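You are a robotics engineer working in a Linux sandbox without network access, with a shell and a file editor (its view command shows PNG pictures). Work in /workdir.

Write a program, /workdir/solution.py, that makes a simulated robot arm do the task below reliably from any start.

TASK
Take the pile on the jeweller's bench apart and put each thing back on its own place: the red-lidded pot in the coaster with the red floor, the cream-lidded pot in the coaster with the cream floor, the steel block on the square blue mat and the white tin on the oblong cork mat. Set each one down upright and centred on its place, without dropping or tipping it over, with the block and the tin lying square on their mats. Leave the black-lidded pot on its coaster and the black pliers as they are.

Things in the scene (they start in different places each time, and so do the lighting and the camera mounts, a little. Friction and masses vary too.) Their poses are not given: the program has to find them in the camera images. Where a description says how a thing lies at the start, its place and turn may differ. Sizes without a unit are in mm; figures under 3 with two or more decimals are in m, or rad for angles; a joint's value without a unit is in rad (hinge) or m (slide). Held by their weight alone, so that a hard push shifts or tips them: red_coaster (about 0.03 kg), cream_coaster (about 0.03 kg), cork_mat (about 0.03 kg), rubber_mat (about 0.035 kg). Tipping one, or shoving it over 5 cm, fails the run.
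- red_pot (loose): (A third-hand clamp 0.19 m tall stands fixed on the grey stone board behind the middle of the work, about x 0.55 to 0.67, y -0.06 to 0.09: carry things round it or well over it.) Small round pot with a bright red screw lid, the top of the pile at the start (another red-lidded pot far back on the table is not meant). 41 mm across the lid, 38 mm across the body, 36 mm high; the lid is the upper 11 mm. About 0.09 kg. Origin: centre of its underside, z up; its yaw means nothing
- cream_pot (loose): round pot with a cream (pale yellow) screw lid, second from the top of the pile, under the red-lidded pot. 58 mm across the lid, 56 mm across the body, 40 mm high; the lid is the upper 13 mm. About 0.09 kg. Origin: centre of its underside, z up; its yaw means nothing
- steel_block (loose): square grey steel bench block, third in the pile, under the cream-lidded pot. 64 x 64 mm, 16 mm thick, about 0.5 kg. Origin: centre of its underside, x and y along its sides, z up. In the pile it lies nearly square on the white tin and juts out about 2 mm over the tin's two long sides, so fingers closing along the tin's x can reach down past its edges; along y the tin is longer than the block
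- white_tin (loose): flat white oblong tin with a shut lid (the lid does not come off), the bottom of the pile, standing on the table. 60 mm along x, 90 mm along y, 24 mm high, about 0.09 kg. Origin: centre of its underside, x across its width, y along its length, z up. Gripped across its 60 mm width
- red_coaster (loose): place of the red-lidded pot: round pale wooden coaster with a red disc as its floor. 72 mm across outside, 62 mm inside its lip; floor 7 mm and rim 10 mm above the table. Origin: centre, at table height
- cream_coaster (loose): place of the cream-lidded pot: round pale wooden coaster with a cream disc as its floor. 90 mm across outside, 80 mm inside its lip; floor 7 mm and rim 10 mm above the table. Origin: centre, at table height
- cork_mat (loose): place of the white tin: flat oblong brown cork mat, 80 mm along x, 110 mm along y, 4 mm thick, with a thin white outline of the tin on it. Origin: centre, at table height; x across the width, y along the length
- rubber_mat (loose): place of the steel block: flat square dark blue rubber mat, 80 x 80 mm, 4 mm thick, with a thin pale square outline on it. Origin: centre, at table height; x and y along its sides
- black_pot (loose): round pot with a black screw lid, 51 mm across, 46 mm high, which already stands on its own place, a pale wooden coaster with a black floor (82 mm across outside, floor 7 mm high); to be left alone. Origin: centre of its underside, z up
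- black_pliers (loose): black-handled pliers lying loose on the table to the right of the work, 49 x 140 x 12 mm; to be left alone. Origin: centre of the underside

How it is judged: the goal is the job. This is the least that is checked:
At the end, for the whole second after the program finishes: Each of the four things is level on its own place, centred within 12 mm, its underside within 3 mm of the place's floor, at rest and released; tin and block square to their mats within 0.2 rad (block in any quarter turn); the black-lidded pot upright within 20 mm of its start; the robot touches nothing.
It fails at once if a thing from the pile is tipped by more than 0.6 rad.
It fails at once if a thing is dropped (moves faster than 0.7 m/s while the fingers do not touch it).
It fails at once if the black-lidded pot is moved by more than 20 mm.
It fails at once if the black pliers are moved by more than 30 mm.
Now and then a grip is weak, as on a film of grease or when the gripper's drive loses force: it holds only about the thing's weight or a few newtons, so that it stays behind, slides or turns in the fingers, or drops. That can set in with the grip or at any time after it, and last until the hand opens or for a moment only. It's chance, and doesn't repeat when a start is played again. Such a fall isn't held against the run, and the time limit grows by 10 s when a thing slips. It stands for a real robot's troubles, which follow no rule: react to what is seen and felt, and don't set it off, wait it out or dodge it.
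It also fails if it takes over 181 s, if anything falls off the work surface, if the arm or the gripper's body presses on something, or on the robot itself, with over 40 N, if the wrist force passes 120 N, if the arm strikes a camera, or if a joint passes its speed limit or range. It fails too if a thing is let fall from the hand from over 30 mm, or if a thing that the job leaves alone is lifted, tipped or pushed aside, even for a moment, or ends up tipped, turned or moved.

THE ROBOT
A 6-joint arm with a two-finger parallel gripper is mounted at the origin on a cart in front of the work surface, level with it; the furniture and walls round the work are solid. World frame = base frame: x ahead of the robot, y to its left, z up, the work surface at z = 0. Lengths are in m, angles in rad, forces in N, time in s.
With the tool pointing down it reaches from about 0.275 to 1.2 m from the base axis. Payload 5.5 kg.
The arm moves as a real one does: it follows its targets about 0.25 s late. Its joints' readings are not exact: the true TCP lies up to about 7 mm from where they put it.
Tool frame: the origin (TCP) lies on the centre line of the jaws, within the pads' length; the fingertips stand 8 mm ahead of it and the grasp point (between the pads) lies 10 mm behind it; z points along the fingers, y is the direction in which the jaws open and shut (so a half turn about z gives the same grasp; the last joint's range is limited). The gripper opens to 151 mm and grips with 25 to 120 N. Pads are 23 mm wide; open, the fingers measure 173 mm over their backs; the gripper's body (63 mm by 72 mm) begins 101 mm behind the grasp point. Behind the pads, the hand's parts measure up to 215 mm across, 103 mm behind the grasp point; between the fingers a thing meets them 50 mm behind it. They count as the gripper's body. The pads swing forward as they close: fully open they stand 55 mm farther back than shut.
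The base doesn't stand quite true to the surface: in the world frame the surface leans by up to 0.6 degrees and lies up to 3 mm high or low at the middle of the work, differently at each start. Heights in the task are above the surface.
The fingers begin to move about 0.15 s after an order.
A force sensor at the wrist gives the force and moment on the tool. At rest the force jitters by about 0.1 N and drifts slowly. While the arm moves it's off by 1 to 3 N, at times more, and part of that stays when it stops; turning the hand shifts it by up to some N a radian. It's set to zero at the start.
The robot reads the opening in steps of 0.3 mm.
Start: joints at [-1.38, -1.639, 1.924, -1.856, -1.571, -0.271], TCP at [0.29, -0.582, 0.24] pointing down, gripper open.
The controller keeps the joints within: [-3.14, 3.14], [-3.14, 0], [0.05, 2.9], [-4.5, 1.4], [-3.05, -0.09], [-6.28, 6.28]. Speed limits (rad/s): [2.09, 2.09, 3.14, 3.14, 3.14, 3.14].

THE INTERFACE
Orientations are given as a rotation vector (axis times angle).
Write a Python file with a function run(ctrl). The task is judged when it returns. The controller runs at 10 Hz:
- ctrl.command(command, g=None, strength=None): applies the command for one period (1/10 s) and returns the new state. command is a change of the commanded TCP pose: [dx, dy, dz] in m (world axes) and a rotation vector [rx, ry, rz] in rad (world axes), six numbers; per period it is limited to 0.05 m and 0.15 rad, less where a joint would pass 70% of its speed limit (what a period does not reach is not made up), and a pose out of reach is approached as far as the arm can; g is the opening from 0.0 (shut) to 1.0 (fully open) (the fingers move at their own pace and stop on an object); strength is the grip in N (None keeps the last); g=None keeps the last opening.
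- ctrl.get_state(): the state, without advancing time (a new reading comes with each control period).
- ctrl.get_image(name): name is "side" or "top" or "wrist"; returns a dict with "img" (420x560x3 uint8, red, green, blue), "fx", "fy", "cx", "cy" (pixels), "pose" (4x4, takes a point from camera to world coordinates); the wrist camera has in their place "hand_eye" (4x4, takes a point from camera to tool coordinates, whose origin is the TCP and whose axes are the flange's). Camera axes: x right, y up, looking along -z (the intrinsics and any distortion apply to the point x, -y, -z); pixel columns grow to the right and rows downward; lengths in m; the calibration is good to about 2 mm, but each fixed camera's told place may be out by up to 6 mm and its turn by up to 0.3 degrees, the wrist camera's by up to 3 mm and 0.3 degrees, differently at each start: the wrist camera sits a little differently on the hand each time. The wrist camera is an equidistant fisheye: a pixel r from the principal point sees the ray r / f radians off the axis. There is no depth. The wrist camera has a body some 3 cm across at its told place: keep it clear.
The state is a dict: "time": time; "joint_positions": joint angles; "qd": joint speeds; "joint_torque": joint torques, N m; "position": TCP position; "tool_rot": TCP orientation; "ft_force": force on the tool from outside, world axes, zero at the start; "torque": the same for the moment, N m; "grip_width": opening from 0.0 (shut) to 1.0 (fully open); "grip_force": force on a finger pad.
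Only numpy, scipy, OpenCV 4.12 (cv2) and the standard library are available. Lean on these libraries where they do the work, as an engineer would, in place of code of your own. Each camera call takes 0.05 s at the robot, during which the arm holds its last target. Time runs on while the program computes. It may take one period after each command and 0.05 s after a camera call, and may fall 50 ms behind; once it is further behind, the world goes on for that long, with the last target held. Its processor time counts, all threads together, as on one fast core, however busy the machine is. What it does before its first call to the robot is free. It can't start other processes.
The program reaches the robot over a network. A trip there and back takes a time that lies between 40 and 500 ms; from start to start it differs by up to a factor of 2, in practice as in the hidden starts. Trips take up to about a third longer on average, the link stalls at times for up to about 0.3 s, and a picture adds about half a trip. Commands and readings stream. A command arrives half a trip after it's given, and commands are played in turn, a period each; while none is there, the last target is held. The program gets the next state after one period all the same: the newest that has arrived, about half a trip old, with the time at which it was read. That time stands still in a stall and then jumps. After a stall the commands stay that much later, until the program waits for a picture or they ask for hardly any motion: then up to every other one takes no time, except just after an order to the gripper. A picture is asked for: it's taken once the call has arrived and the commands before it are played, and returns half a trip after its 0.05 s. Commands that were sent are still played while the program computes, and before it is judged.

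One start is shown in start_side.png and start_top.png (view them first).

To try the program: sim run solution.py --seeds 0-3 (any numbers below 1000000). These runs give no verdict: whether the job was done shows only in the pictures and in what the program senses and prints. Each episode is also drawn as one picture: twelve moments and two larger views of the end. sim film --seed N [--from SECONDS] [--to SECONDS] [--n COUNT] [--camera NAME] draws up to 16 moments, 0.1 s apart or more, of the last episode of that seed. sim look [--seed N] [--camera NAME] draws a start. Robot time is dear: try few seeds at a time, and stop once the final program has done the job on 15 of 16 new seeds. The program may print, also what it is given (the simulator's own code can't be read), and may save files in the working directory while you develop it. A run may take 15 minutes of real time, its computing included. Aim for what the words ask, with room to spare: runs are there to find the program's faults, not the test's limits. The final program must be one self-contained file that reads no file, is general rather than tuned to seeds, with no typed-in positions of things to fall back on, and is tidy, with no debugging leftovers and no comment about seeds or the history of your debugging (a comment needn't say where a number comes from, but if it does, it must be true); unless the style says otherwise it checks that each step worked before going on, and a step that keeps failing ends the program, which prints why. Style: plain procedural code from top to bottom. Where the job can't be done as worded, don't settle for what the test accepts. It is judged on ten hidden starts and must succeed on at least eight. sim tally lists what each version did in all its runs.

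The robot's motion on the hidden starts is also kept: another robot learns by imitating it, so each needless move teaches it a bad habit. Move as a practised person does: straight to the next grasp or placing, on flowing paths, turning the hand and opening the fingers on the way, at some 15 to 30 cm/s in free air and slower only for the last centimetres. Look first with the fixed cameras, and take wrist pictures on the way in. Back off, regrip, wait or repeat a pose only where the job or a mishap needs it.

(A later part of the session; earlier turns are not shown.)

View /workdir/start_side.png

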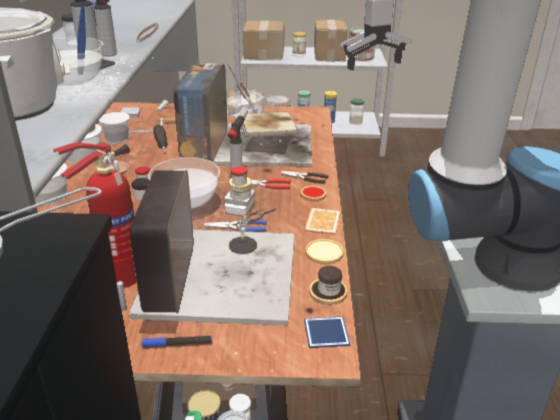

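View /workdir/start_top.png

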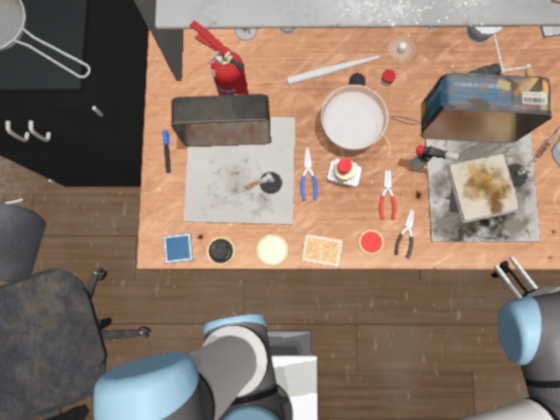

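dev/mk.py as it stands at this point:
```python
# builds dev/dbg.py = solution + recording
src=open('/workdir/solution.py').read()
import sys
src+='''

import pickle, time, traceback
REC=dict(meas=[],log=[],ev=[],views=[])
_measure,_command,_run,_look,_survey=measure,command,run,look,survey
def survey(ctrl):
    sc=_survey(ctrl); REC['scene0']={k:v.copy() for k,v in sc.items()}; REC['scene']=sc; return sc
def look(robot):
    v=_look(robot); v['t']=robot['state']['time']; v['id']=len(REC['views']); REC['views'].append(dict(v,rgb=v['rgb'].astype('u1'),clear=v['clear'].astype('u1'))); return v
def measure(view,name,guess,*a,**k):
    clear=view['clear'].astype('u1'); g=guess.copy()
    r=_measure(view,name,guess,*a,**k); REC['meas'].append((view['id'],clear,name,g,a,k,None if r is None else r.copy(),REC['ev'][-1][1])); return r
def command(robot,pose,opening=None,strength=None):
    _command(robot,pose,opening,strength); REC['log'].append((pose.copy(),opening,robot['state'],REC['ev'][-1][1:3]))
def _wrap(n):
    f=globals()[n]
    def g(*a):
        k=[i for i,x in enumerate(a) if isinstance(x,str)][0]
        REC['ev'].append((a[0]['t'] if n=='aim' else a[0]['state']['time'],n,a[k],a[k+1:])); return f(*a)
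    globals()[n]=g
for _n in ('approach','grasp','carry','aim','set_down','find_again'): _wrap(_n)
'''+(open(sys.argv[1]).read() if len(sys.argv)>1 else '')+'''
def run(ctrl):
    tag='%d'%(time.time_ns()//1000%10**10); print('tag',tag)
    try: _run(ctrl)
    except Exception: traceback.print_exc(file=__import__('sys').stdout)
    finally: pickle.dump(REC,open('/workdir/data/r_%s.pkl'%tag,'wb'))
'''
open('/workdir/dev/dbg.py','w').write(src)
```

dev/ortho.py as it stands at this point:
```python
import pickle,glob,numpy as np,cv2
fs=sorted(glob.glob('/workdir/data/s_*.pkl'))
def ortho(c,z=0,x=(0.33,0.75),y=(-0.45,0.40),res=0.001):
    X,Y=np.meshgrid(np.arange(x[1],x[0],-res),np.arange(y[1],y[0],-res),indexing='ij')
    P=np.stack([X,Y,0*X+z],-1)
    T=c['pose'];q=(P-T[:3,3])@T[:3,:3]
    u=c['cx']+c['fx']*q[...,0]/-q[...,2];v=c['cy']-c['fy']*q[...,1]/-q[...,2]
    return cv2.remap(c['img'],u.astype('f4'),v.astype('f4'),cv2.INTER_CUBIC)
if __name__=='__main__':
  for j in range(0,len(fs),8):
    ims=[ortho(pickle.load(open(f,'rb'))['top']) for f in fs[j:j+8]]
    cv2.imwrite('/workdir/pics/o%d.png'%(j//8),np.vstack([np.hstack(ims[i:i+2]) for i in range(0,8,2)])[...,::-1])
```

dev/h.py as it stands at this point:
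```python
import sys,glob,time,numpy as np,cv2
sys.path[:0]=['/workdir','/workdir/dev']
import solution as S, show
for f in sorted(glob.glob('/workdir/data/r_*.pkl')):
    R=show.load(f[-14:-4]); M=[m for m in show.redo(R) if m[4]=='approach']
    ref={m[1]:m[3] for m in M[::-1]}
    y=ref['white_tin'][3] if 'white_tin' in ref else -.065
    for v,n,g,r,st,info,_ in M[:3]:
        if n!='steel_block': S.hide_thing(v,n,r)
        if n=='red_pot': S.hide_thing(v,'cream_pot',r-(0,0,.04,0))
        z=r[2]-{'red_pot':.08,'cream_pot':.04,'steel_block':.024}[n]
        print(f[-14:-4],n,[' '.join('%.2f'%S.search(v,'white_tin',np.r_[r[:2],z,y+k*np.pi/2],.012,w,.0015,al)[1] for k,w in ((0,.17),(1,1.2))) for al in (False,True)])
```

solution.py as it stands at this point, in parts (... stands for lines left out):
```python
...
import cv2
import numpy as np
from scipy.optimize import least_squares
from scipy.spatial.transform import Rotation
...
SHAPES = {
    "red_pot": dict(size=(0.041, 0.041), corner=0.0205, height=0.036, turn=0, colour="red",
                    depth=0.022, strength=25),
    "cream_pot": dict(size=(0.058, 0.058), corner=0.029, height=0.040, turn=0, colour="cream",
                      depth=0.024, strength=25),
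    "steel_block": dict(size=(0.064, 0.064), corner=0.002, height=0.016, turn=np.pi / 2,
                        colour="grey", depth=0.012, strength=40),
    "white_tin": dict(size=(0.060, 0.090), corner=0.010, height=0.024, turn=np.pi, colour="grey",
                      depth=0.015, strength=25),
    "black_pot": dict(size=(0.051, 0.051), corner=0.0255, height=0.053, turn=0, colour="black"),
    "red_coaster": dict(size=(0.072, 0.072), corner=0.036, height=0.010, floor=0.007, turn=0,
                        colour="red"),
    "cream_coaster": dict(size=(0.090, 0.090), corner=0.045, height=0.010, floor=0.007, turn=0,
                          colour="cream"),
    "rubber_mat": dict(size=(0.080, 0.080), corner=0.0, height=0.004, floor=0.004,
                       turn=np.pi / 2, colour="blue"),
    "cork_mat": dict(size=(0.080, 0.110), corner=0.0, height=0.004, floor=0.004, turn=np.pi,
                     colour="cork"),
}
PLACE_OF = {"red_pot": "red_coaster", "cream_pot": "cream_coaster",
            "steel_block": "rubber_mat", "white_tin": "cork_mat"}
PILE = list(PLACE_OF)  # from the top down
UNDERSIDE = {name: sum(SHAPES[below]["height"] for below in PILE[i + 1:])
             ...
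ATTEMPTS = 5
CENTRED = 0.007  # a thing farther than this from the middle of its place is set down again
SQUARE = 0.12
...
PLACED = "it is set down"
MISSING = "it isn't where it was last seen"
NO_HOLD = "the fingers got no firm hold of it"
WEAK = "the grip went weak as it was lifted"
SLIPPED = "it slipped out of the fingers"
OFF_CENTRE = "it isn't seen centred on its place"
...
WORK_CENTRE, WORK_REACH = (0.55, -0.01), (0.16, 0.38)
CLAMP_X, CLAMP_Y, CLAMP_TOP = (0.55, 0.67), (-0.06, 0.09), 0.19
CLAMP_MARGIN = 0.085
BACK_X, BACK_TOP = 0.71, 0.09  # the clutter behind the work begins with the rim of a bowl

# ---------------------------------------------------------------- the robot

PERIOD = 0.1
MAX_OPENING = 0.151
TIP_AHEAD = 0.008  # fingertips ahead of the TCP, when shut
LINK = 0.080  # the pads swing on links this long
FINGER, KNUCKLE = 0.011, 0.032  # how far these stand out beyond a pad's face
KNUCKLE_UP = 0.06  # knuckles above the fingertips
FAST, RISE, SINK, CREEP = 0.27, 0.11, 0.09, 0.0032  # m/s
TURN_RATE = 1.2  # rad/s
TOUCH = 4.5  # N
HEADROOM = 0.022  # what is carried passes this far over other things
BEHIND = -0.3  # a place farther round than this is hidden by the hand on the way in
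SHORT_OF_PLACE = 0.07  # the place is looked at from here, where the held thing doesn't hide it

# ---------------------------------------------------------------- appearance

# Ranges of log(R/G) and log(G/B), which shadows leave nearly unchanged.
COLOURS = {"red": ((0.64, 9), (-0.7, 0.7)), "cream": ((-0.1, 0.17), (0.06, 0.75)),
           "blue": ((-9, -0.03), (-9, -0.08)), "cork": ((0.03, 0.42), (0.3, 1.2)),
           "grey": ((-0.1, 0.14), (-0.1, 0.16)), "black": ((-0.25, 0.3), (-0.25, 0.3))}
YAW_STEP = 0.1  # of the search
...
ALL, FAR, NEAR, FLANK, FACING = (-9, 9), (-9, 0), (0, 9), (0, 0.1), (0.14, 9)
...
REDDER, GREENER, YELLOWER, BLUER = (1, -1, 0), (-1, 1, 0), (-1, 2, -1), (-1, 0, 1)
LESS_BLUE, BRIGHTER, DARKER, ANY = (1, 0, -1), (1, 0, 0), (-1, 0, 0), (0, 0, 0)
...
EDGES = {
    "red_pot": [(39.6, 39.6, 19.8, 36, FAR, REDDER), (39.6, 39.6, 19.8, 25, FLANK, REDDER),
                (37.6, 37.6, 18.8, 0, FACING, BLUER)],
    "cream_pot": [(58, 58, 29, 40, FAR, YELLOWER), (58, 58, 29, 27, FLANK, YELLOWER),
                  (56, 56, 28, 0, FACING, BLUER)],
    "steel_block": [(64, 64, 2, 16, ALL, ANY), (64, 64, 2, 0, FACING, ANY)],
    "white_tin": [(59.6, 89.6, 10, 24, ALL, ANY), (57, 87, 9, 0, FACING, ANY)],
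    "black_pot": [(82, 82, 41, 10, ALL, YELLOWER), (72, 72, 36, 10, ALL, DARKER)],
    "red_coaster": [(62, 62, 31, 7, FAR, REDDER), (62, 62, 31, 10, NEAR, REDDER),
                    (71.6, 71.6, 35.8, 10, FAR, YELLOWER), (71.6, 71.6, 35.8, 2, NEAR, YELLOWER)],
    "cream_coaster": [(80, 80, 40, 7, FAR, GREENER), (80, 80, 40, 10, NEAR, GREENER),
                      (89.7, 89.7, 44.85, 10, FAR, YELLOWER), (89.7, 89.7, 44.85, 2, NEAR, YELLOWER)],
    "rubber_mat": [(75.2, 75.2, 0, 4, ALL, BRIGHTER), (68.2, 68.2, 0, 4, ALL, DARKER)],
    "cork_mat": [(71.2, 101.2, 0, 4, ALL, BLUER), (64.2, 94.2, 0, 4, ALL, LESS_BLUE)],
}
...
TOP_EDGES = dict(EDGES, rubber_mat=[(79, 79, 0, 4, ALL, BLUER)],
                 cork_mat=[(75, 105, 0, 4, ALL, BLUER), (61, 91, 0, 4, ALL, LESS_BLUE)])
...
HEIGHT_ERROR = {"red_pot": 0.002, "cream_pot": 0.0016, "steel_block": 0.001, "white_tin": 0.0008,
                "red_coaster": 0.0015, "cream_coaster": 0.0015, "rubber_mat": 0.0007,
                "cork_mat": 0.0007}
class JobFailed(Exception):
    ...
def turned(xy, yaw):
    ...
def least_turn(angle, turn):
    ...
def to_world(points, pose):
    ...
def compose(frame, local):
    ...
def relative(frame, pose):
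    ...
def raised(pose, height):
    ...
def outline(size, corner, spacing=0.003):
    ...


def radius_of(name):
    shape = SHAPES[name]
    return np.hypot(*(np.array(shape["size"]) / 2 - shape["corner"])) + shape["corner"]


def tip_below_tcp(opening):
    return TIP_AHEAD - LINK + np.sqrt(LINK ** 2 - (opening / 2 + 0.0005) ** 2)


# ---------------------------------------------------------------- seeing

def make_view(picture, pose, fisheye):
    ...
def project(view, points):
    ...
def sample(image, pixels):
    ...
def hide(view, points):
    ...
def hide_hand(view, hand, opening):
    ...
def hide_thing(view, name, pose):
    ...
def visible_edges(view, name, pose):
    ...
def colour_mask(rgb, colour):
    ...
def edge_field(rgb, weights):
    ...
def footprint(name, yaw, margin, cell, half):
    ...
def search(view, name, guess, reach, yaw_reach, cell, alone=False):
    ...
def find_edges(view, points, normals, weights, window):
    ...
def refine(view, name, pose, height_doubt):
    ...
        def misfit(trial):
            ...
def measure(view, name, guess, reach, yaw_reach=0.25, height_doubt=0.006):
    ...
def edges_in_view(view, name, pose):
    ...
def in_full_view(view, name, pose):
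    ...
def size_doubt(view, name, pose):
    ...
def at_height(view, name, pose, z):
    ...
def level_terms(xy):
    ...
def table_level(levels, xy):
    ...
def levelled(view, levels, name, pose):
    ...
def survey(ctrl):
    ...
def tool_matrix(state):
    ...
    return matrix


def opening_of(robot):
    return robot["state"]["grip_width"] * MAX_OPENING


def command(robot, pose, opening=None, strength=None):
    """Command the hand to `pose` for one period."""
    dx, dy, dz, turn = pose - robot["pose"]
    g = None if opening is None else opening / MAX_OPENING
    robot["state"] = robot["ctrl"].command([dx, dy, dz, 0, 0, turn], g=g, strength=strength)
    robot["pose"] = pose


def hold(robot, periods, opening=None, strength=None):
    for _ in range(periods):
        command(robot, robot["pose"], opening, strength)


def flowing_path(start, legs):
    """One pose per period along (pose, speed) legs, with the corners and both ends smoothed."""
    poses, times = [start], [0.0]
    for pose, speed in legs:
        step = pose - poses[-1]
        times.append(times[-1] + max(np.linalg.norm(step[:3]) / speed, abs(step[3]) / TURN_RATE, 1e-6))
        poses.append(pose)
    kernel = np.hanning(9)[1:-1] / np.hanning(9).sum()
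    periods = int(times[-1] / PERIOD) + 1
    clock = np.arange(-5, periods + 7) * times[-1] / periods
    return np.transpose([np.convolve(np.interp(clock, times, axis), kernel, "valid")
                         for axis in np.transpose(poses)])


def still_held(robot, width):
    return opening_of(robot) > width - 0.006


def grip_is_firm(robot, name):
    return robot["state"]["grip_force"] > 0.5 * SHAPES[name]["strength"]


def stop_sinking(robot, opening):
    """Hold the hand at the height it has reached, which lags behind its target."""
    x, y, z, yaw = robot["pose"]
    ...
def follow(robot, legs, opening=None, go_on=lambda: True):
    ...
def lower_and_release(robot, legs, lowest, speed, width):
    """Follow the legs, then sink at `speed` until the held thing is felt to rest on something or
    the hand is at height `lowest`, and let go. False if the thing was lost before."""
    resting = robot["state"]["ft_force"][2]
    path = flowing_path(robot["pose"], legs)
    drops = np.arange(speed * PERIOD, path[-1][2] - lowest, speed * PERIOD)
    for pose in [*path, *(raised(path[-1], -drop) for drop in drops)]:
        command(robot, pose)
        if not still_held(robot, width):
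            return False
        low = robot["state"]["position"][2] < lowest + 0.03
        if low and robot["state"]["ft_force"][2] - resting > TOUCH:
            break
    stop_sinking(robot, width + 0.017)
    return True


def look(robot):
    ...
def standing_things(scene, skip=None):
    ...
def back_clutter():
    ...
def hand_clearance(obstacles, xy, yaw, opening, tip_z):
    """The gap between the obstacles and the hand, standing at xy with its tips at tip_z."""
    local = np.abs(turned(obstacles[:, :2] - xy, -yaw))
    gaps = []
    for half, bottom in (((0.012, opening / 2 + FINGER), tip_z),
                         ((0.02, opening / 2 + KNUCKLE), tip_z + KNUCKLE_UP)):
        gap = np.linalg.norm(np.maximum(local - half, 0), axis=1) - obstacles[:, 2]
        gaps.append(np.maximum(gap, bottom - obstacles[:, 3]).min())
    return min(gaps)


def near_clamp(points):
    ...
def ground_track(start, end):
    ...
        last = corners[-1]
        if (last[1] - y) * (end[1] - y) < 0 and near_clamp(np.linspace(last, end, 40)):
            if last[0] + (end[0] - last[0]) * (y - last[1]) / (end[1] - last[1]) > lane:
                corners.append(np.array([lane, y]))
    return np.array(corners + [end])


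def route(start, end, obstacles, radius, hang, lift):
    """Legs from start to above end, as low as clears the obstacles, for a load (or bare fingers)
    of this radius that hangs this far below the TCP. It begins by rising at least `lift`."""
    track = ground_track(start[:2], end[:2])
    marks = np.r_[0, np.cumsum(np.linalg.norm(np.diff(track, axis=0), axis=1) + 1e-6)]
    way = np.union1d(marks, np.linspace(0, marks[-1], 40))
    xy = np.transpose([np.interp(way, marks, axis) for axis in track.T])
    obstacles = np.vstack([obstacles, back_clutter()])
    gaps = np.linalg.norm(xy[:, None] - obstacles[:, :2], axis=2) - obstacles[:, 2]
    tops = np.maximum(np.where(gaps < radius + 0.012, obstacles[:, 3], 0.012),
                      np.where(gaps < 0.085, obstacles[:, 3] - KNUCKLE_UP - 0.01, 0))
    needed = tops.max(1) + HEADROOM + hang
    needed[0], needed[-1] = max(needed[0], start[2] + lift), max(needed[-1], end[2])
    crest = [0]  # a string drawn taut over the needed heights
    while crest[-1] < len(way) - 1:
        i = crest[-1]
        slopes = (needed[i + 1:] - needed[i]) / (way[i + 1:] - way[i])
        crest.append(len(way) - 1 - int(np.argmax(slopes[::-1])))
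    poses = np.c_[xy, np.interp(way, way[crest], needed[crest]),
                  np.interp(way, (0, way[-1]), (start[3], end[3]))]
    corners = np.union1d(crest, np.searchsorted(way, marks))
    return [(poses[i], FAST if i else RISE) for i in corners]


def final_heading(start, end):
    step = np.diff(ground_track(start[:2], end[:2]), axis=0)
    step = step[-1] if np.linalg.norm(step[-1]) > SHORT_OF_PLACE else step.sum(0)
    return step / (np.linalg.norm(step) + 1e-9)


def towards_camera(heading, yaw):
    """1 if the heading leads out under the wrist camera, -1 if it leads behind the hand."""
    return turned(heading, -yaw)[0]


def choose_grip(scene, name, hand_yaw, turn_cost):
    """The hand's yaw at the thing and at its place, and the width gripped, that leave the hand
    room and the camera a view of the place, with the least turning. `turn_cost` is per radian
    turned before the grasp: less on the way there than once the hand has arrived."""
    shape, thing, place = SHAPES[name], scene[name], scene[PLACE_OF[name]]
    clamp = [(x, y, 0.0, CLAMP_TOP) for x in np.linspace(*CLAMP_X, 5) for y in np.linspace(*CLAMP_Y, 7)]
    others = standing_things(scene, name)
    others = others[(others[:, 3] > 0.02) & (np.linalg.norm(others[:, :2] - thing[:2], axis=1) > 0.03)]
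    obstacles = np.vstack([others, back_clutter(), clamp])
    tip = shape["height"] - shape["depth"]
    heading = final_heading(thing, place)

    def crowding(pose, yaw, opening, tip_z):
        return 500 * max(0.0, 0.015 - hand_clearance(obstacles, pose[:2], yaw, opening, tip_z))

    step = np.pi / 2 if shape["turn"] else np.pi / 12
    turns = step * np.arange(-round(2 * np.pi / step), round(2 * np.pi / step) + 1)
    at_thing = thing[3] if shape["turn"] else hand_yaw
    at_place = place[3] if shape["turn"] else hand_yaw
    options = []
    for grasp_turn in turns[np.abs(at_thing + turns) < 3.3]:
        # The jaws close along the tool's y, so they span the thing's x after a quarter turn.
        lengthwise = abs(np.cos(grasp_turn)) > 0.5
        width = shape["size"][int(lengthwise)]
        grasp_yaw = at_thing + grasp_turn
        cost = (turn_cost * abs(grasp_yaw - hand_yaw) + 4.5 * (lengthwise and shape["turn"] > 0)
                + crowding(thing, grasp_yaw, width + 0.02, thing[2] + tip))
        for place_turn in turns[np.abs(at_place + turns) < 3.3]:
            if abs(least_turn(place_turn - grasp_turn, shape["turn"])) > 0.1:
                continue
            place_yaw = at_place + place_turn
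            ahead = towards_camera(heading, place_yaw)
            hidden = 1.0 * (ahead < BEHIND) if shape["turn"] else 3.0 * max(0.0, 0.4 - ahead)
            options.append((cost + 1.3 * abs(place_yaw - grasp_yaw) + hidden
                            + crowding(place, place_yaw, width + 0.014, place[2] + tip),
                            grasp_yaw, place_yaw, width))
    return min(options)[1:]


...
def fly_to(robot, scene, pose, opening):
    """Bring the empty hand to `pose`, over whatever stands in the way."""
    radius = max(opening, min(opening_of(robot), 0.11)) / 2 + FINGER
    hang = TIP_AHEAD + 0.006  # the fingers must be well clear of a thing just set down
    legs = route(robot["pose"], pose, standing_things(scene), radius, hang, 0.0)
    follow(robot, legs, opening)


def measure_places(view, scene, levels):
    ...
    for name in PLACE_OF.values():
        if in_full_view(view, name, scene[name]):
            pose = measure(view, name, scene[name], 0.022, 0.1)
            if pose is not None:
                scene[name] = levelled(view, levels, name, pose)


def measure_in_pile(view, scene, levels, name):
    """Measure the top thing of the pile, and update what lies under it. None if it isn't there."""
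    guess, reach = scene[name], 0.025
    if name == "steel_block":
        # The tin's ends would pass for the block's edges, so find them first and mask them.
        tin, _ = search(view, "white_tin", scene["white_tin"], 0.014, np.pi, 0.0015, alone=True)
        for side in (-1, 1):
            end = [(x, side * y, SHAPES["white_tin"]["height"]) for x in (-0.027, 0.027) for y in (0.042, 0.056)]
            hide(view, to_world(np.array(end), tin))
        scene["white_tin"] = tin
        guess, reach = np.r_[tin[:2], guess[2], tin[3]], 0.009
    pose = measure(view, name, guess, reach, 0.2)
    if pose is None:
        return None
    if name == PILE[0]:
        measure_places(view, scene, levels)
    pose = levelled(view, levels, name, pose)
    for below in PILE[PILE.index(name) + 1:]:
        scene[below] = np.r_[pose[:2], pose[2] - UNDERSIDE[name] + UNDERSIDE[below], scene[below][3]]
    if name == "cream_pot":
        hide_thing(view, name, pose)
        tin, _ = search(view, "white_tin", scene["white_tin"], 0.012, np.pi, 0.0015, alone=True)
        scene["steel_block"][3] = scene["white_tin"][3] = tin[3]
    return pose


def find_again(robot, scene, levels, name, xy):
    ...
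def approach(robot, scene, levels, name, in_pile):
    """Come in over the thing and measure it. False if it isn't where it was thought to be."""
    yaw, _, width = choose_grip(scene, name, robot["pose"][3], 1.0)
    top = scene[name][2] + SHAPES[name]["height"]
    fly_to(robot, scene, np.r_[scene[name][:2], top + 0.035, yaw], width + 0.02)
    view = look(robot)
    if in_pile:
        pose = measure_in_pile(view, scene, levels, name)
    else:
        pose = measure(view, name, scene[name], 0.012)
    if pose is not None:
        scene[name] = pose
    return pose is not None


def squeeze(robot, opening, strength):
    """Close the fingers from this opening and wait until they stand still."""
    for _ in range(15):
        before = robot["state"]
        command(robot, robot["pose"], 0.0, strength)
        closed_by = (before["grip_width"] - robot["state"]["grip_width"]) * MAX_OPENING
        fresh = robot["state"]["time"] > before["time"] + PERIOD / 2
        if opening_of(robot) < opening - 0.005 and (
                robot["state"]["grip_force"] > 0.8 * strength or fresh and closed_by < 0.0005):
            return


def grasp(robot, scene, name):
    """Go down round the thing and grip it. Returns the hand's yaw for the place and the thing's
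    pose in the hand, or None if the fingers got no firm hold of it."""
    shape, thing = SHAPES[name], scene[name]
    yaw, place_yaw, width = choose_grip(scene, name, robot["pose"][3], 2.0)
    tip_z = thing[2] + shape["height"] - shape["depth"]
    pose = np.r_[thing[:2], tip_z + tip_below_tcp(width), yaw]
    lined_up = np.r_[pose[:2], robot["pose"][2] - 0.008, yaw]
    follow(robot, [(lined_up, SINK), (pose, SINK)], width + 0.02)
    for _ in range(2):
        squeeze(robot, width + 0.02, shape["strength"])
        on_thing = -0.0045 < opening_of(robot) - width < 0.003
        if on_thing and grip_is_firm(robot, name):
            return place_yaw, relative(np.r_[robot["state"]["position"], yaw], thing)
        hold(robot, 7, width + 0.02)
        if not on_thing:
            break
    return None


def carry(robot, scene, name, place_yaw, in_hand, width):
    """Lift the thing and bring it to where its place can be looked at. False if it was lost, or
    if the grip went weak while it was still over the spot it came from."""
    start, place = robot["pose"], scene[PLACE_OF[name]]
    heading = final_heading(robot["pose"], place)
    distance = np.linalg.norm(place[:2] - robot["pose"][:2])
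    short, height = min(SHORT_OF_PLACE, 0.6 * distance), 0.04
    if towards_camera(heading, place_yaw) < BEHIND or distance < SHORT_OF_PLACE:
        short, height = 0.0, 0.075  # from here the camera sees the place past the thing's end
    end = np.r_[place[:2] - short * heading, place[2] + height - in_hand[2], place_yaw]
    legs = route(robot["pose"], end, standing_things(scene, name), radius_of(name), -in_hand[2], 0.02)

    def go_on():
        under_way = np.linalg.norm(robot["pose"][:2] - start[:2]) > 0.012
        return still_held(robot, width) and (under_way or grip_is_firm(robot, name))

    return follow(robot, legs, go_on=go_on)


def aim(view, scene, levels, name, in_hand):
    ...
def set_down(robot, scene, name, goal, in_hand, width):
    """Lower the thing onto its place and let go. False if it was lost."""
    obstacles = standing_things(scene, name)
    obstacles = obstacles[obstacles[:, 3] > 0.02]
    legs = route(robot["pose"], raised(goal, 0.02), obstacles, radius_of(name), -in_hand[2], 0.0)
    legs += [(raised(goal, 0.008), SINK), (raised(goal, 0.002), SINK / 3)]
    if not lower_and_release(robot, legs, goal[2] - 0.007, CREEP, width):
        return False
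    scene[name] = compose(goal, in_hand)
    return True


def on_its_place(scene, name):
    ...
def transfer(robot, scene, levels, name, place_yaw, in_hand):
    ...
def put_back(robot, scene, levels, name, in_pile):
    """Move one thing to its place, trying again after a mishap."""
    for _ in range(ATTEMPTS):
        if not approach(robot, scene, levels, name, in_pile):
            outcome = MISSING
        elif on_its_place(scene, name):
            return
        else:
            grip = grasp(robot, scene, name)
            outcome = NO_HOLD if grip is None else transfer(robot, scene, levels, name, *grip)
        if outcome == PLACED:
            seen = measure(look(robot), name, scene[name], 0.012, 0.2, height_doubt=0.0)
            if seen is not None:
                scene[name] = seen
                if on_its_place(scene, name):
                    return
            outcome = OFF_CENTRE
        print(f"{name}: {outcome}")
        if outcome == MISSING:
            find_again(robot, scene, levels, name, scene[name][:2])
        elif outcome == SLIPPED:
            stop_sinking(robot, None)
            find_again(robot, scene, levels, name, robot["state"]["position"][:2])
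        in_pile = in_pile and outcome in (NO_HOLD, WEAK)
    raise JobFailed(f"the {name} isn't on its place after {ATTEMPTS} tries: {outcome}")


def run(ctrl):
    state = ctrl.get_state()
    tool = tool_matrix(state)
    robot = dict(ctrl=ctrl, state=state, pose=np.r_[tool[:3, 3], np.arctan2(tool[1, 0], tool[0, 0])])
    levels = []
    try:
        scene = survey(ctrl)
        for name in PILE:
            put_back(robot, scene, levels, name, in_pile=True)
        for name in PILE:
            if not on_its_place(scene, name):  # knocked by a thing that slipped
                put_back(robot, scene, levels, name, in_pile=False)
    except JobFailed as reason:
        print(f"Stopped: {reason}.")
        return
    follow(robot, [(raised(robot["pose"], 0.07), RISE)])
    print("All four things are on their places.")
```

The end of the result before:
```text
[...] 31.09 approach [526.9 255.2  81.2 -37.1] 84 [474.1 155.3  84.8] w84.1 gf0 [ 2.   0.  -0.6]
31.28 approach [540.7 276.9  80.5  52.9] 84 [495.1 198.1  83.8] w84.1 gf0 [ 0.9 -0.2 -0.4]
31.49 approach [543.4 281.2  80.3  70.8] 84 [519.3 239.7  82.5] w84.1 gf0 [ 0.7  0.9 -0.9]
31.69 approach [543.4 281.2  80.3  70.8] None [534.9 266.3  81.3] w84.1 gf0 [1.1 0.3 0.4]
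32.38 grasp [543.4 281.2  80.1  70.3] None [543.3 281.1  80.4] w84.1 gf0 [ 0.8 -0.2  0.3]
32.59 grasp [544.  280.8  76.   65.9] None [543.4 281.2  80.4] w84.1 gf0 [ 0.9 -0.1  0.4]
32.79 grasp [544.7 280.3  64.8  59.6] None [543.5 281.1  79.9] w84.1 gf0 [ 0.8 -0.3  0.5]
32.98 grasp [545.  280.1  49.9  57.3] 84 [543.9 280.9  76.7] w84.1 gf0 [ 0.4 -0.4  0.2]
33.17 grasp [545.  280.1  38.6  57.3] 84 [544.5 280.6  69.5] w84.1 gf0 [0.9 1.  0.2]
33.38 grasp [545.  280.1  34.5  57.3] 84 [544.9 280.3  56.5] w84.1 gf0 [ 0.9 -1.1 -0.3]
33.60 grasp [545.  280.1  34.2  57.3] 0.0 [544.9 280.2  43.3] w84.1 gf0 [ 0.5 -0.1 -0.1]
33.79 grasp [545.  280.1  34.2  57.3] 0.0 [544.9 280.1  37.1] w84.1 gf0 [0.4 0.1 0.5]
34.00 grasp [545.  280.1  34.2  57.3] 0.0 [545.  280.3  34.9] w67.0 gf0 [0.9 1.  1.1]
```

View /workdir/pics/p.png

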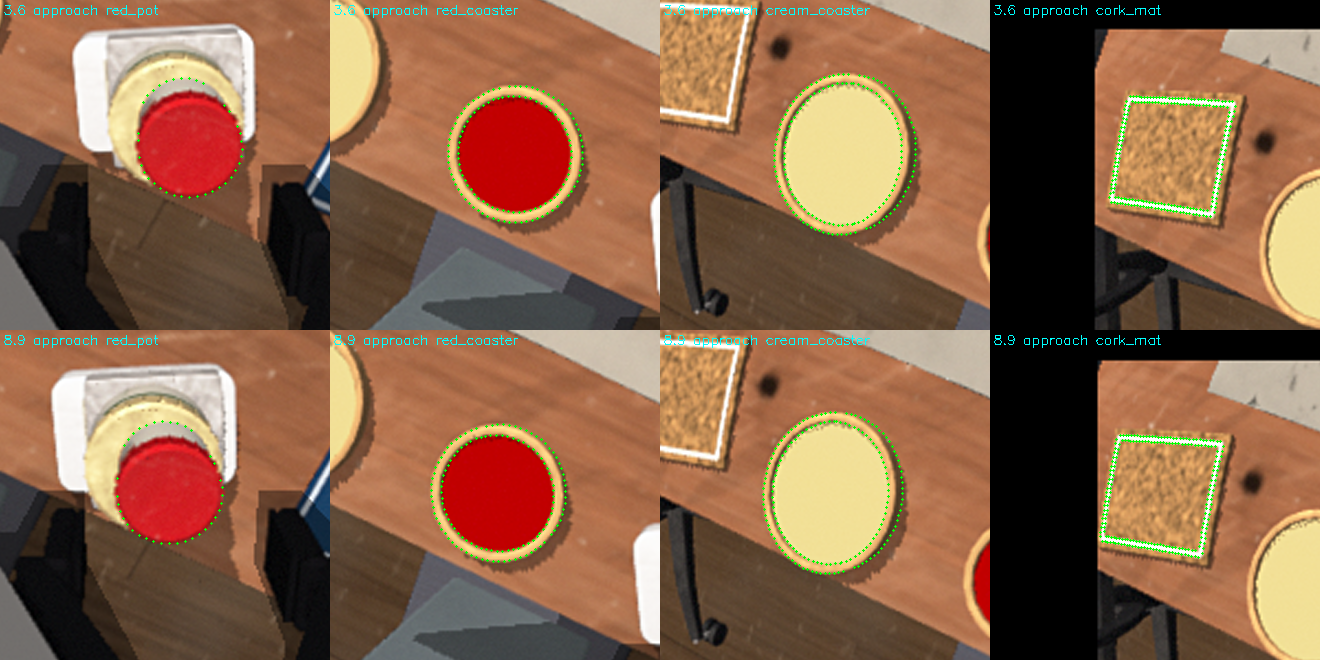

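```bash
cd /workdir; python3 - <<'E'
s=open('solution.py').read()
def rep(a,b):
    global s
    assert s.count(a)==1,(a,s.count(a)); s=s.replace(a,b)
def between(a,b,new):
    global s
    i=s.index(a); j=s.index(b,i) if b else len(s); s=s[:i]+new+s[j:]
rep('''def tip_below_tcp(''','''def fingers_radius(opening):
    return np.hypot(opening / 2 + FINGER, PAD / 2)


def tip_below_tcp(''')
rep("FINGER, KNUCKLE =","PAD = 0.023  # width\nFINGER, KNUCKLE =")
rep("((0.012, opening / 2 + FINGER), tip_z)","((PAD / 2, opening / 2 + FINGER), tip_z)")
rep("radius = max(opening, min(opening_of(robot), 0.11)) / 2 + FINGER","radius = fingers_radius(max(opening, opening_of(robot)))")
rep('''    legs = route(robot["pose"], end, standing_things(scene, name), radius_of(name), -in_hand[2], 0.02)
''','''    radius = max(radius_of(name), fingers_radius(width))
    legs = route(start, end, standing_things(scene, name), radius, -in_hand[2], 0.02)
''')
rep('''    legs = route(robot["pose"], raised(goal, 0.02), obstacles, radius_of(name), -in_hand[2], 0.0)
''','''    radius = max(radius_of(name), fingers_radius(width))
    legs = route(robot["pose"], raised(goal, 0.02), obstacles, radius, -in_hand[2], 0.0)
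''')
rep("gaps < radius + 0.012","gaps < radius + ELBOW_ROOM")
rep("BEHIND = -0.3","ELBOW_ROOM = 0.016  # or this far beside them\nBEHIND = -0.3")
rep('''def grip_is_firm(robot, name):
    return robot["state"]["grip_force"] > 0.5 * SHAPES[name]["strength"]''','''def grip_is_firm(robot):
    return robot["state"]["grip_force"] > 0.7 * robot["strength"]''')
s=s.replace("grip_is_firm(robot, name)","grip_is_firm(robot)")
rep('''def command(robot, pose, opening=None, strength=None):''','''def command(robot, pose, opening=None):''')
rep("g=g, strength=strength)",'g=g, strength=robot["strength"])')
rep('''def hold(robot, periods, opening=None, strength=None):
    for _ in range(periods):
        command(robot, robot["pose"], opening, strength)''','''def hold(robot, periods, opening=None):
    for _ in range(periods):
        command(robot, robot["pose"], opening)''')
rep('''    robot = dict(ctrl=ctrl, state=state, pose=np.r_[tool[:3, 3], np.arctan2(tool[1, 0], tool[0, 0])])
''','''    pose = np.r_[tool[:3, 3], np.arctan2(tool[1, 0], tool[0, 0])]
    robot = dict(ctrl=ctrl, state=state, pose=pose, strength=None)
''')
rep('''        if low and robot["state"]["ft_force"][2] - resting > TOUCH:
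            break
    stop_sinking(robot, width + 0.017)
    return True
''','''        touch = TOUCH if grip_is_firm(robot) else TOUCH / 2  # a weak grip slides before that
        if low and robot["state"]["ft_force"][2] - resting > touch:
            stop_sinking(robot, width + 0.018)
            return True
    hold(robot, 1, width + 0.018)
    return True
''')
between("def squeeze(","def grasp(",'''def squeeze(robot, opening):
    """Close the fingers from this opening and wait until they have stopped."""
    hold(robot, 3, 0.0)
    for _ in range(15):
        before = robot["state"]
        hold(robot, 1)
        closed_by = (before["grip_width"] - robot["state"]["grip_width"]) * MAX_OPENING
        stopped = robot["state"]["time"] > before["time"] + PERIOD / 2 and closed_by < 0.0005
        if opening_of(robot) < opening - 0.008 and (grip_is_firm(robot) or stopped):
            return


''')
rep('''        squeeze(robot, width + 0.02, shape["strength"])''','''        squeeze(robot, width + 0.02)''')
rep('''    lined_up = np.r_[pose[:2], robot["pose"][2] - 0.008, yaw]
''','''    lined_up = np.r_[pose[:2], max(pose[2], robot["pose"][2] - 0.008), yaw]
    robot["strength"] = shape["strength"]
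''')
rep('''    for _ in range(ATTEMPTS):
        if not approach(robot, scene, levels, name, in_pile):
''','''    outcome = None
    for _ in range(ATTEMPTS):
        # After a weak grip the open fingers still stand round the thing.
        if outcome != WEAK and not approach(robot, scene, levels, name, in_pile):
''')
open('solution.py','w').write(s)
t=open('dev/mk.py').read()
t=t.replace("opening=None,strength=None","opening=None").replace("opening,strength)","opening)")
open('dev/mk.py','w').write(t)
E
cat > dev/kin.py <<'E'
# planner-only check: lagged arm, perfect wrist vision, random layouts; reports the least clearances
import sys,pickle,glob,numpy as np,io,contextlib
sys.path[:0]=['/workdir']
import solution as S
from scipy.spatial.transform import Rotation as Ro
from multiprocessing import Pool
np.set_printoptions(precision=3,suppress=True)
try: SC=pickle.load(open('/workdir/data/layouts.pkl','rb'))
except Exception:
    class C:
        def __init__(s,d): s.d=d
        def get_image(s,n): return s.d[n]
    SC=[S.survey(C(pickle.load(open(f,'rb')))) for f in sorted(glob.glob('/workdir/data/s_*'))]; pickle.dump(SC,open('/workdir/data/layouts.pkl','wb'))
def solid(size,corner,z0,z1):
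    r=S.outline(size,corner,.005)[0]; return np.vstack([np.c_[r*k,np.full(len(r),z)] for z in np.linspace(z0,z1,max(2,int((z1-z0)/.008))) for k in (1,)]+[np.c_[r*k,np.full(len(r),z1)] for k in (.3,.65)])
def boxd(P,pose,lo,hi):
    q=np.c_[S.turned(P[:,:2]-pose[:2],-pose[3]),P[:,2]-pose[2]]; d=np.maximum(np.array(lo)-q,q-np.array(hi))
    return (np.linalg.norm(np.maximum(d,0),axis=1)+np.minimum(d.max(1),0)).min()
def trial(seed):
    rg=np.random.default_rng(seed); b=SC[seed%len(SC)]
    names=['red_pot','black_pot',*S.PLACE_OF.values()]; xy=[b[n][:2] for n in names]
    if seed>=len(SC)*2: xy=[xy[i] for i in rg.permutation(6)]
    true={n:np.r_[p,0,rg.uniform(-.3,.3)] for n,p in zip(names,xy)}; yaw=rg.uniform(-1.57,1.57); c=xy[0]
    for n in S.PILE[::-1]: true[n]=np.r_[c+rg.uniform(-.004,.004,2)*(n!='white_tin'),S.UNDERSIDE[n],yaw if S.SHAPES[n]['turn'] else 0]
    err=rg.uniform(-.01,.01,2)
    scene={n:p+np.r_[err,0,0] for n,p in true.items()}
    for n in S.PILE[1:]: scene[n]=np.r_[scene['red_pot'][:2],S.UNDERSIDE[n],0]
    sol={n:solid(S.SHAPES[n]['size'],S.SHAPES[n]['corner'],0,S.SHAPES[n]['height']) for n in true}
    a=np.linspace(0,6.28,80); fixed={'bowl':np.vstack([np.c_[.803+r*np.cos(a),-.264+r*np.sin(a),0*a+z] for r,z in((.088,.088),(.086,.07),(.08,.04))]),
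      'clamp':np.array([(x,y,z) for x in np.linspace(.55,.67,7) for y in np.linspace(-.06,.09,9) for z in np.linspace(0,.19,12)])}
    W={'cmd':np.array([.29,-.582,.24,-1.108]),'w':.151,'g':.151,'held':None,'t':0,'st':'','name':None,'s':25}; W['p']=W['cmd'].copy(); W['q']=[W['cmd'].copy()]; res={}; W['turn']=0
    def state():
        f=0
        if W['held'] and W['st']=='set_down': f=max(0,S.SHAPES[S.PLACE_OF[W['name']]]['floor']-true[W['name']][2])*3e4
        return dict(time=W['t'],position=W['p'][:3].copy(),tool_rot=(Ro.from_euler('z',W['p'][3])*Ro.from_euler('x',np.pi)).as_rotvec(),grip_width=W['w']/.151,grip_force=W['s']*bool(W['held']),ft_force=np.array([0,0,f]))
    class Ctrl:
        get_state=staticmethod(state)
        def command(s,c,g=None,strength=None):
            assert np.linalg.norm(c[:3])<.05 and abs(c[5])<.15
            W['cmd']=W['cmd']+[*c[:3],c[5]]; W['turn']+=abs(c[5]); W['q'].append(W['cmd']); W['p']=W['p']+(W['q'].pop(0)-W['p'])*.45; W['t']+=.1; W['s']=strength or 25
            if g is not None: W['g']=g*.151
            n=W['name']; W['w']+=np.clip(W['g']-W['w'],-.016,.016)
            if W['g']==0:
                wd=W['held'][1] if W['held'] else S.SHAPES[n]['size'][int(abs(np.cos(W['p'][3]-true[n][3]))>.5)]-.002
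                if W['w']<=wd:
                    W['w']=wd
                    if not W['held']: W['held']=(S.relative(W['p'],true[n]),wd); res['width '+n]=wd
            else: W['held']=None
            if W['held']: true[n]=S.compose(W['p'],W['held'][0])
            p,w=W['p'],W['w']; tip=-S.tip_below_tcp(w)
            obs=dict(fixed,**{k:S.to_world(sol[k],true[k]) for k in true if (k in S.PILE or k=='black_pot') and np.linalg.norm(true[k][:2]-p[:2])<.2})
            for k,P in obs.items():
                if k==n and (W['held'] or W['st']!='approach'): continue
                onpile=n in S.PILE and k in S.PILE and S.PILE.index(k)>S.PILE.index(n) and np.linalg.norm(true[k][:2]-p[:2])<.03 and W['st']!='approach'
                if onpile: continue
                D={'finger':min(boxd(P,p,(-.0115,w/2,tip),(.0115,w/2+.011,.06)),boxd(P,p,(-.0115,-w/2-.011,tip),(.0115,-w/2,.06))),'knuckle':boxd(P,p,(-.02,-w/2-.031,tip+.06),(.02,w/2+.031,tip+.085)),'cam':boxd(P,p,(.08,0,.199),(.115,.035,.23))}
                if W['held']: z=np.array(S.SHAPES[n]['size'])/2*(1 if S.SHAPES[n]['turn'] else .85); D['load']=boxd(P,true[n],(*-z,0),(*z,S.SHAPES[n]['height']))
                for part,d in D.items():
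                    key=(W['st'],part,k if k in fixed else 'thing')
                    if d<res.get(key,(9,))[0]: res[key]=(d,seed,n,k)
            return state()
    old={k:getattr(S,k) for k in ('survey','look','measure','measure_in_pile','aim','approach','grasp','carry','set_down')}
    S.survey=lambda c:scene
    def look(r): S.hold(r,6); return dict(hand=W['p'].copy())
    S.look=look; S.measure=lambda v,n,*a,**k:true[n].copy()
    def mip(v,sc,l,n):
        for k in S.PILE[S.PILE.index(n)+1:]: sc[k]=np.r_[true[n][:2],true[k][2],true[k][3]*(n!='red_pot')]
        return true[n].copy()
    S.measure_in_pile=mip
    def aim(v,sc,l,n,ih):
        pl=sc[S.PLACE_OF[n]]=true[S.PLACE_OF[n]].copy(); ih=W['held'][0]; y=v['hand'][3]+S.least_turn(pl[3]-true[n][3],S.SHAPES[n]['turn'])
        res['maxaimturn']=max(res.get('maxaimturn',0),abs(y-v['hand'][3]))
        return np.r_[pl[:2]-S.turned(ih[:2],y),S.SHAPES[S.PLACE_OF[n]]['floor']-ih[2],y],ih
    S.aim=aim
    def wrap(k):
        def f(*a):
            W['st']=k; W['name']=[x for x in a if isinstance(x,str)][0]; y=W['cmd'][3]; r=old[k](*a)
            if k=='grasp': res['maxgraspturn']=max(res.get('maxgraspturn',0),abs(W['cmd'][3]-y))
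            return r
        setattr(S,k,f)
    for k in ('approach','grasp','carry','set_down'): wrap(k)
    o=io.StringIO()
    with contextlib.redirect_stdout(o): S.run(Ctrl())
    for k in old: setattr(S,k,old[k])
    res['out']=o.getvalue(); res['t']=W['t']; res['turn']=W['turn']
    return res
if __name__=='__main__':
    R=Pool(4).map(trial,range(int(sys.argv[1])))
    print({r['out'] for r in R},'t',np.mean([r['t'] for r in R]),'turn',np.mean([r['turn'] for r in R]),max(r['turn'] for r in R))
    print('long tin',np.mean([r['width white_tin']>.07 for r in R]),'grasp turns',[(i,round(r['maxgraspturn'],2)) for i,r in enumerate(R) if r['maxgraspturn']>.2],max(r['maxaimturn'] for r in R))
    for k in sorted({k for r in R for k in r if isinstance(k,tuple)}):
        v=sorted(r[k] for r in R if k in r)
        if v[0][0]<.016: print(k,[(round(float(x[0])*1e3,1),*x[1:]) for x in v[:3]],'n<8mm',sum(x[0]<.008 for x in v))
E
time OMP_NUM_THREADS=1 python3 dev/kin.py 300
```

```text
{'All four things are on their places.\n'} t 41.706666666667 turn 4.023671935280949 8.406155065319808
long tin 0.06333333333333334 grasp turns [(232, np.float64(0.26))] 0.0017569996204249705
('approach', 'finger', 'thing') [(7.9, 281, 'cream_pot', 'red_pot'), (7.9, 15, 'cream_pot', 'red_pot'), (7.9, 140, 'cream_pot', 'red_pot')] n<8mm 300
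('approach', 'knuckle', 'bowl') [(15.5, 94, 'cream_pot', 'bowl'), (16.3, 184, 'cream_pot', 'bowl'), (17.4, 99, 'cream_pot', 'bowl')] n<8mm 0
('approach', 'knuckle', 'clamp') [(9.7, 151, 'white_tin', 'clamp'), (10.2, 268, 'white_tin', 'clamp'), (10.3, 195, 'white_tin', 'clamp')] n<8mm 0
('carry', 'finger', 'bowl') [(6.5, 284, 'steel_block', 'bowl'), (18.1, 68, 'steel_block', 'bowl'), (21.6, 243, 'steel_block', 'bowl')] n<8mm 1
('carry', 'finger', 'clamp') [(7.2, 13, 'steel_block', 'clamp'), (17.4, 83, 'white_tin', 'clamp'), (27.7, 206, 'white_tin', 'clamp')] n<8mm 1
('carry', 'finger', 'thing') [(5.4, 92, 'steel_block', 'black_pot'), (9.2, 102, 'steel_block', 'cream_pot'), (9.5, 135, 'steel_block', 'black_pot')] n<8mm 1
('carry', 'knuckle', 'bowl') [(-6.6, 284, 'white_tin', 'bowl'), (1.7, 243, 'steel_block', 'bowl'), (5.7, 68, 'steel_block', 'bowl')] n<8mm 3
('carry', 'knuckle', 'clamp') [(-11.8, 13, 'steel_block', 'clamp'), (-2.8, 83, 'white_tin', 'clamp'), (6.1, 206, 'white_tin', 'clamp')] n<8mm 3
('carry', 'load', 'bowl') [(-1.3, 68, 'white_tin', 'bowl'), (4.2, 284, 'white_tin', 'bowl'), (4.9, 140, 'white_tin', 'bowl')] n<8mm 3
('carry', 'load', 'clamp') [(4.8, 13, 'steel_block', 'clamp'), (11.5, 284, 'steel_block', 'clamp'), (12.4, 37, 'steel_block', 'clamp')] n<8mm 1
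('carry', 'load', 'thing') [(-1.4, 157, 'white_tin', 'black_pot'), (4.5, 98, 'white_tin', 'black_pot'), (4.6, 297, 'white_tin', 'black_pot')] n<8mm 25
('grasp', 'finger', 'bowl') [(-0.2, 284, 'steel_block', 'bowl'), (14.1, 243, 'steel_block', 'bowl'), (15.4, 68, 'steel_block', 'bowl')] n<8mm 1
('grasp', 'finger', 'thing') [(12.2, 191, 'white_tin', 'steel_block'), (16.8, 239, 'steel_block', 'black_pot'), (21.8, 218, 'white_tin', 'cream_pot')] n<8mm 0
('grasp', 'knuckle', 'bowl') [(-9.3, 284, 'white_tin', 'bowl'), (-0.6, 243, 'white_tin', 'bowl'), (5.7, 68, 'steel_block', 'bowl')] n<8mm 4
('grasp', 'load', 'bowl') [(10.9, 68, 'steel_block', 'bowl'), (11.9, 284, 'steel_block', 'bowl'), (20.5, 140, 'white_tin', 'bowl')] n<8mm 0
('grasp', 'load', 'thing') [(7.7, 287, 'white_tin', 'steel_block'), (10.7, 167, 'white_tin', 'steel_block'), (17.2, 263, 'white_tin', 'steel_block')] n<8mm 1
('set_down', 'finger', 'bowl') [(0.5, 260, 'white_tin', 'bowl'), (0.7, 20, 'white_tin', 'bowl'), (3.5, 55, 'white_tin', 'bowl')] n<8mm 3
('set_down', 'finger', 'thing') [(9.3, 266, 'cream_pot', 'white_tin'), (11.8, 140, 'cream_pot', 'black_pot'), (12.6, 12, 'cream_pot', 'white_tin')] n<8mm 0
('set_down', 'knuckle', 'bowl') [(-10.9, 20, 'white_tin', 'bowl'), (-10.9, 260, 'white_tin', 'bowl'), (-10.9, 55, 'white_tin', 'bowl')] n<8mm 6
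('set_down', 'knuckle', 'clamp') [(11.4, 83, 'white_tin', 'clamp'), (17.0, 205, 'cream_pot', 'clamp'), (18.8, 37, 'steel_block', 'clamp')] n<8mm 0
('set_down', 'load', 'bowl') [(14.2, 247, 'white_tin', 'bowl'), (14.2, 164, 'steel_block', 'bowl'), (15.8, 55, 'white_tin', 'bowl')] n<8mm 0
('set_down', 'load', 'clamp') [(11.4, 284, 'steel_block', 'clamp'), (18.9, 13, 'steel_block', 'clamp'), (20.8, 37, 'steel_block', 'clamp')] n<8mm 0
('set_down', 'load', 'thing') [(4.1, 157, 'white_tin', 'black_pot'), (7.2, 287, 'steel_block', 'white_tin'), (9.0, 122, 'steel_block', 'black_pot')] n<8mm 2

real	0m47.170s
user	2m34.156s
sys	0m0.356s
```

```bash
cd /workdir; cat > dev/k2.py <<'E'
import sys; sys.path[:0]=['/workdir','/workdir/dev']
import kin, solution as S, numpy as np
o=S.choose_grip; hc=S.hand_clearance
def cg(sc,n,y,t):
    seen={}
    def h(ob,xy,yaw,op,tz):
        r=hc(ob,xy,yaw,op,tz); seen[(tuple(xy.round(3).tolist()),round(float(yaw%np.pi),2),round(op,3))]=round(float(r),4); return r
    S.hand_clearance=h; r=o(sc,n,y,t)
    if n=='white_tin': print(np.array(r),y,seen,{k:v[:2] for k,v in sc.items()} if t==1 else '')
    return r
S.choose_grip=cg
for s in sys.argv[1:]: kin.trial(int(s))
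E
sed -i 's/with contextlib.redirect_stdout(o): S.run(Ctrl())/with contextlib.redirect_stdout(o if __name__!="kin" else sys.stdout): S.run(Ctrl())/' dev/kin.py; python3 dev/k2.py 20 157 98
```

```text
[0.312 1.314 0.06 ] -0.054498932259407294 {((0.462, -0.314), 0.31, 0.08): 0.175, ((0.671, -0.256), 1.31, 0.074): 0.0, ((0.462, -0.314), 1.88, 0.11): 0.1591, ((0.671, -0.256), 2.88, 0.104): 0.0} {'red_pot': array([0.45 , 0.137]), 'black_pot': array([ 0.461, -0.039]), 'red_coaster': array([0.45 , 0.137]), 'cream_coaster': array([0.493, 0.29 ]), 'rubber_mat': array([ 0.453, -0.185]), 'cork_mat': array([ 0.671, -0.256]), 'white_tin': array([ 0.462, -0.314]), 'steel_block': array([ 0.453, -0.185]), 'cream_pot': array([0.492, 0.29 ])}
[0.312 1.314 0.06 ] 0.31155168886508644 {((0.462, -0.315), 0.31, 0.08): 0.1761, ((0.671, -0.256), 1.31, 0.074): 0.0, ((0.462, -0.315), 1.88, 0.11): 0.1587, ((0.671, -0.256), 2.88, 0.104): 0.0} 
All four things are on their places.
[0.65  1.668 0.06 ] 0.21646699805560685 {((0.475, -0.312), 0.65, 0.08): 0.0647, ((0.451, -0.036), 1.67, 0.074): 0.0296, ((0.475, -0.312), 2.22, 0.11): 0.0401, ((0.451, -0.036), 0.1, 0.104): 0.0314} {'red_pot': array([ 0.61, -0.23]), 'black_pot': array([ 0.513, -0.181]), 'red_coaster': array([ 0.61, -0.23]), 'cream_coaster': array([0.458, 0.11 ]), 'rubber_mat': array([0.548, 0.285]), 'cork_mat': array([ 0.451, -0.036]), 'white_tin': array([ 0.475, -0.312]), 'steel_block': array([0.547, 0.285]), 'cream_pot': array([0.458, 0.11 ])}
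[0.65  1.668 0.06 ] 0.6499670879520245 {((0.473, -0.315), 0.65, 0.08): 0.0689, ((0.451, -0.036), 1.67, 0.074): 0.0296, ((0.473, -0.315), 2.22, 0.11): 0.0421, ((0.451, -0.036), 0.1, 0.104): 0.0314} 
All four things are on their places.
[-1.903 -1.697  0.06 ] -1.8433089930962392 {((0.49, 0.269), 1.24, 0.08): 0.064, ((0.436, -0.329), 1.45, 0.074): 0.0977, ((0.49, 0.269), 2.81, 0.11): 0.016, ((0.436, -0.329), 3.02, 0.104): 0.0337} {'red_pot': array([ 0.438, -0.047]), 'black_pot': array([0.441, 0.171]), 'red_coaster': array([ 0.438, -0.048]), 'cream_coaster': array([ 0.443, -0.183]), 'rubber_mat': array([ 0.62 , -0.248]), 'cork_mat': array([ 0.436, -0.329]), 'white_tin': array([0.49 , 0.269]), 'steel_block': array([ 0.62 , -0.247]), 'cream_pot': array([ 0.443, -0.182])}
[-1.903 -1.697  0.06 ] -1.9031362979535917 {((0.493, 0.27), 1.24, 0.08): 0.0655, ((0.436, -0.329), 1.45, 0.074): 0.0977, ((0.493, 0.27), 2.81, 0.11): 0.016, ((0.436, -0.329), 3.02, 0.104): 0.0337} 
All four things are on their places.
```

```bash
cd /workdir; python3 - <<'E'
s=open('solution.py').read()
def rep(a,b):
    global s
    assert s.count(a)==1,(a,s.count(a)); s=s.replace(a,b)
def between(a,b,new):
    global s
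    i=s.index(a); j=s.index(b,i) if b else len(s); s=s[:i]+new+s[j:]
rep('''        gap = np.linalg.norm(np.maximum(local - half, 0), axis=1) - obstacles[:, 2]
''','''        beyond = local - half
        gap = np.linalg.norm(np.maximum(beyond, 0), axis=1) + np.minimum(beyond.max(1), 0) - obstacles[:, 2]
''')
rep("ELBOW_ROOM = 0.016","ELBOW_ROOM = 0.022")
rep("        times.append(times[-1] + max(np.linalg.norm(step[:3]) / speed, abs(step[3]) / TURN_RATE, 1e-6))\n",
"""        times.append(times[-1] + max(np.linalg.norm(step[:3]) / speed, abs(step[2]) / CLIMB,
                                     abs(step[3]) / TURN_RATE, 1e-6))
""")
rep("TURN_RATE = 1.2","CLIMB = 0.14  # m/s up or down on a slope; faster would cut the corners over things\nTURN_RATE = 1.2")
between("def final_heading(","def towards_camera(",'''def way_in(start, place):
    """The point (x, y) on the way from start at which the place is looked at, and the heading
    from there to the place."""
    track = ground_track(start[:2], place[:2])
    marks = distances_along(track)
    at = marks[-1] - min(SHORT_OF_PLACE, 0.55 * marks[-1])
    xy = np.array([np.interp(at, marks, axis) for axis in track.T])
    return xy, (place[:2] - xy) / (np.linalg.norm(place[:2] - xy) + 1e-9)


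''')
rep('''def route(''','''def distances_along(track):
    return np.r_[0, np.cumsum(np.linalg.norm(np.diff(track, axis=0), axis=1) + 1e-6)]


def route(''')
rep("    marks = np.r_[0, np.cumsum(np.linalg.norm(np.diff(track, axis=0), axis=1) + 1e-6)]\n    way","    marks = distances_along(track)\n    way")
rep("    heading = final_heading(thing, place)\n","    _, heading = way_in(thing, place)\n")
between('    heading = final_heading(robot["pose"], place)','    radius = max(radius_of(name), fingers_radius(width))\n    legs = route(start','''    xy, heading = way_in(start, place)
    height = 0.04
    if towards_camera(heading, place_yaw) < BEHIND or np.linalg.norm(place[:2] - xy) < 0.035:
        xy, height = place[:2], 0.075  # from here the camera sees the place past the thing's end
    end = np.r_[xy, place[2] + height - in_hand[2], place_yaw]
''')
open('solution.py','w').write(s)
t=open('dev/kin.py').read()
t=t.replace("    if seed>=len(SC)*2: xy=[xy[i] for i in rg.permutation(6)]\n","""    if seed>=len(SC)*4:
        rad=np.array([.052,.041,.036,.045,.048,.056])
        for _ in range(300):
            q=np.array([xy[i] for i in rg.permutation(6)])
            if q[0,0]<.645 and (np.linalg.norm(q[:,None]-q,axis=2)+np.eye(6)>rad[:,None]+rad+.012).all(): xy=list(q); break
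""")
open('dev/kin.py','w').write(t)
E
time OMP_NUM_THREADS=1 python3 dev/kin.py 400
```

```text
{'All four things are on their places.\n'} t 42.14400000000033 turn 3.8748896082645126 8.406155050814098
long tin 0.0925 grasp turns [] 0.0017569977466114217
('approach', 'finger', 'thing') [(7.9, 281, 'cream_pot', 'red_pot'), (7.9, 15, 'cream_pot', 'red_pot'), (7.9, 313, 'cream_pot', 'red_pot')] n<8mm 400
('approach', 'knuckle', 'clamp') [(7.8, 356, 'white_tin', 'clamp'), (8.3, 318, 'white_tin', 'clamp'), (9.2, 325, 'steel_block', 'clamp')] n<8mm 1
('approach', 'knuckle', 'thing') [(15.7, 218, 'cream_pot', 'cream_pot'), (18.5, 146, 'cream_pot', 'cream_pot'), (20.0, 145, 'cream_pot', 'cream_pot')] n<8mm 0
('carry', 'finger', 'thing') [(12.9, 179, 'red_pot', 'black_pot'), (13.0, 158, 'red_pot', 'cream_pot'), (13.5, 135, 'steel_block', 'black_pot')] n<8mm 0
('carry', 'knuckle', 'bowl') [(15.9, 30, 'white_tin', 'bowl'), (19.7, 76, 'steel_block', 'bowl'), (21.1, 52, 'white_tin', 'bowl')] n<8mm 0
('carry', 'knuckle', 'clamp') [(12.8, 64, 'white_tin', 'clamp'), (16.2, 337, 'white_tin', 'clamp'), (17.0, 247, 'white_tin', 'clamp')] n<8mm 0
('carry', 'load', 'thing') [(8.1, 333, 'white_tin', 'black_pot'), (8.3, 297, 'white_tin', 'black_pot'), (10.0, 377, 'white_tin', 'black_pot')] n<8mm 0
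('grasp', 'knuckle', 'bowl') [(6.5, 30, 'white_tin', 'bowl'), (9.9, 76, 'white_tin', 'bowl'), (10.6, 52, 'white_tin', 'bowl')] n<8mm 1
('grasp', 'knuckle', 'clamp') [(10.1, 337, 'white_tin', 'clamp'), (17.0, 181, 'steel_block', 'clamp'), (17.0, 18, 'steel_block', 'clamp')] n<8mm 0
('set_down', 'finger', 'thing') [(12.6, 12, 'cream_pot', 'white_tin'), (12.9, 84, 'cream_pot', 'white_tin'), (14.8, 36, 'cream_pot', 'white_tin')] n<8mm 0
('set_down', 'knuckle', 'bowl') [(1.5, 257, 'white_tin', 'bowl'), (2.0, 209, 'white_tin', 'bowl'), (6.8, 94, 'white_tin', 'bowl')] n<8mm 3
('set_down', 'knuckle', 'thing') [(15.7, 218, 'red_pot', 'cream_pot'), (18.5, 146, 'red_pot', 'cream_pot'), (19.8, 242, 'steel_block', 'black_pot')] n<8mm 0
('set_down', 'load', 'bowl') [(14.2, 164, 'steel_block', 'bowl'), (14.3, 247, 'white_tin', 'bowl'), (15.3, 356, 'white_tin', 'bowl')] n<8mm 0
('set_down', 'load', 'thing') [(13.1, 122, 'steel_block', 'black_pot'), (15.2, 298, 'white_tin', 'black_pot'), (15.3, 242, 'steel_block', 'black_pot')] n<8mm 0

real	0m52.056s
user	3m24.184s
sys	0m0.169s
```

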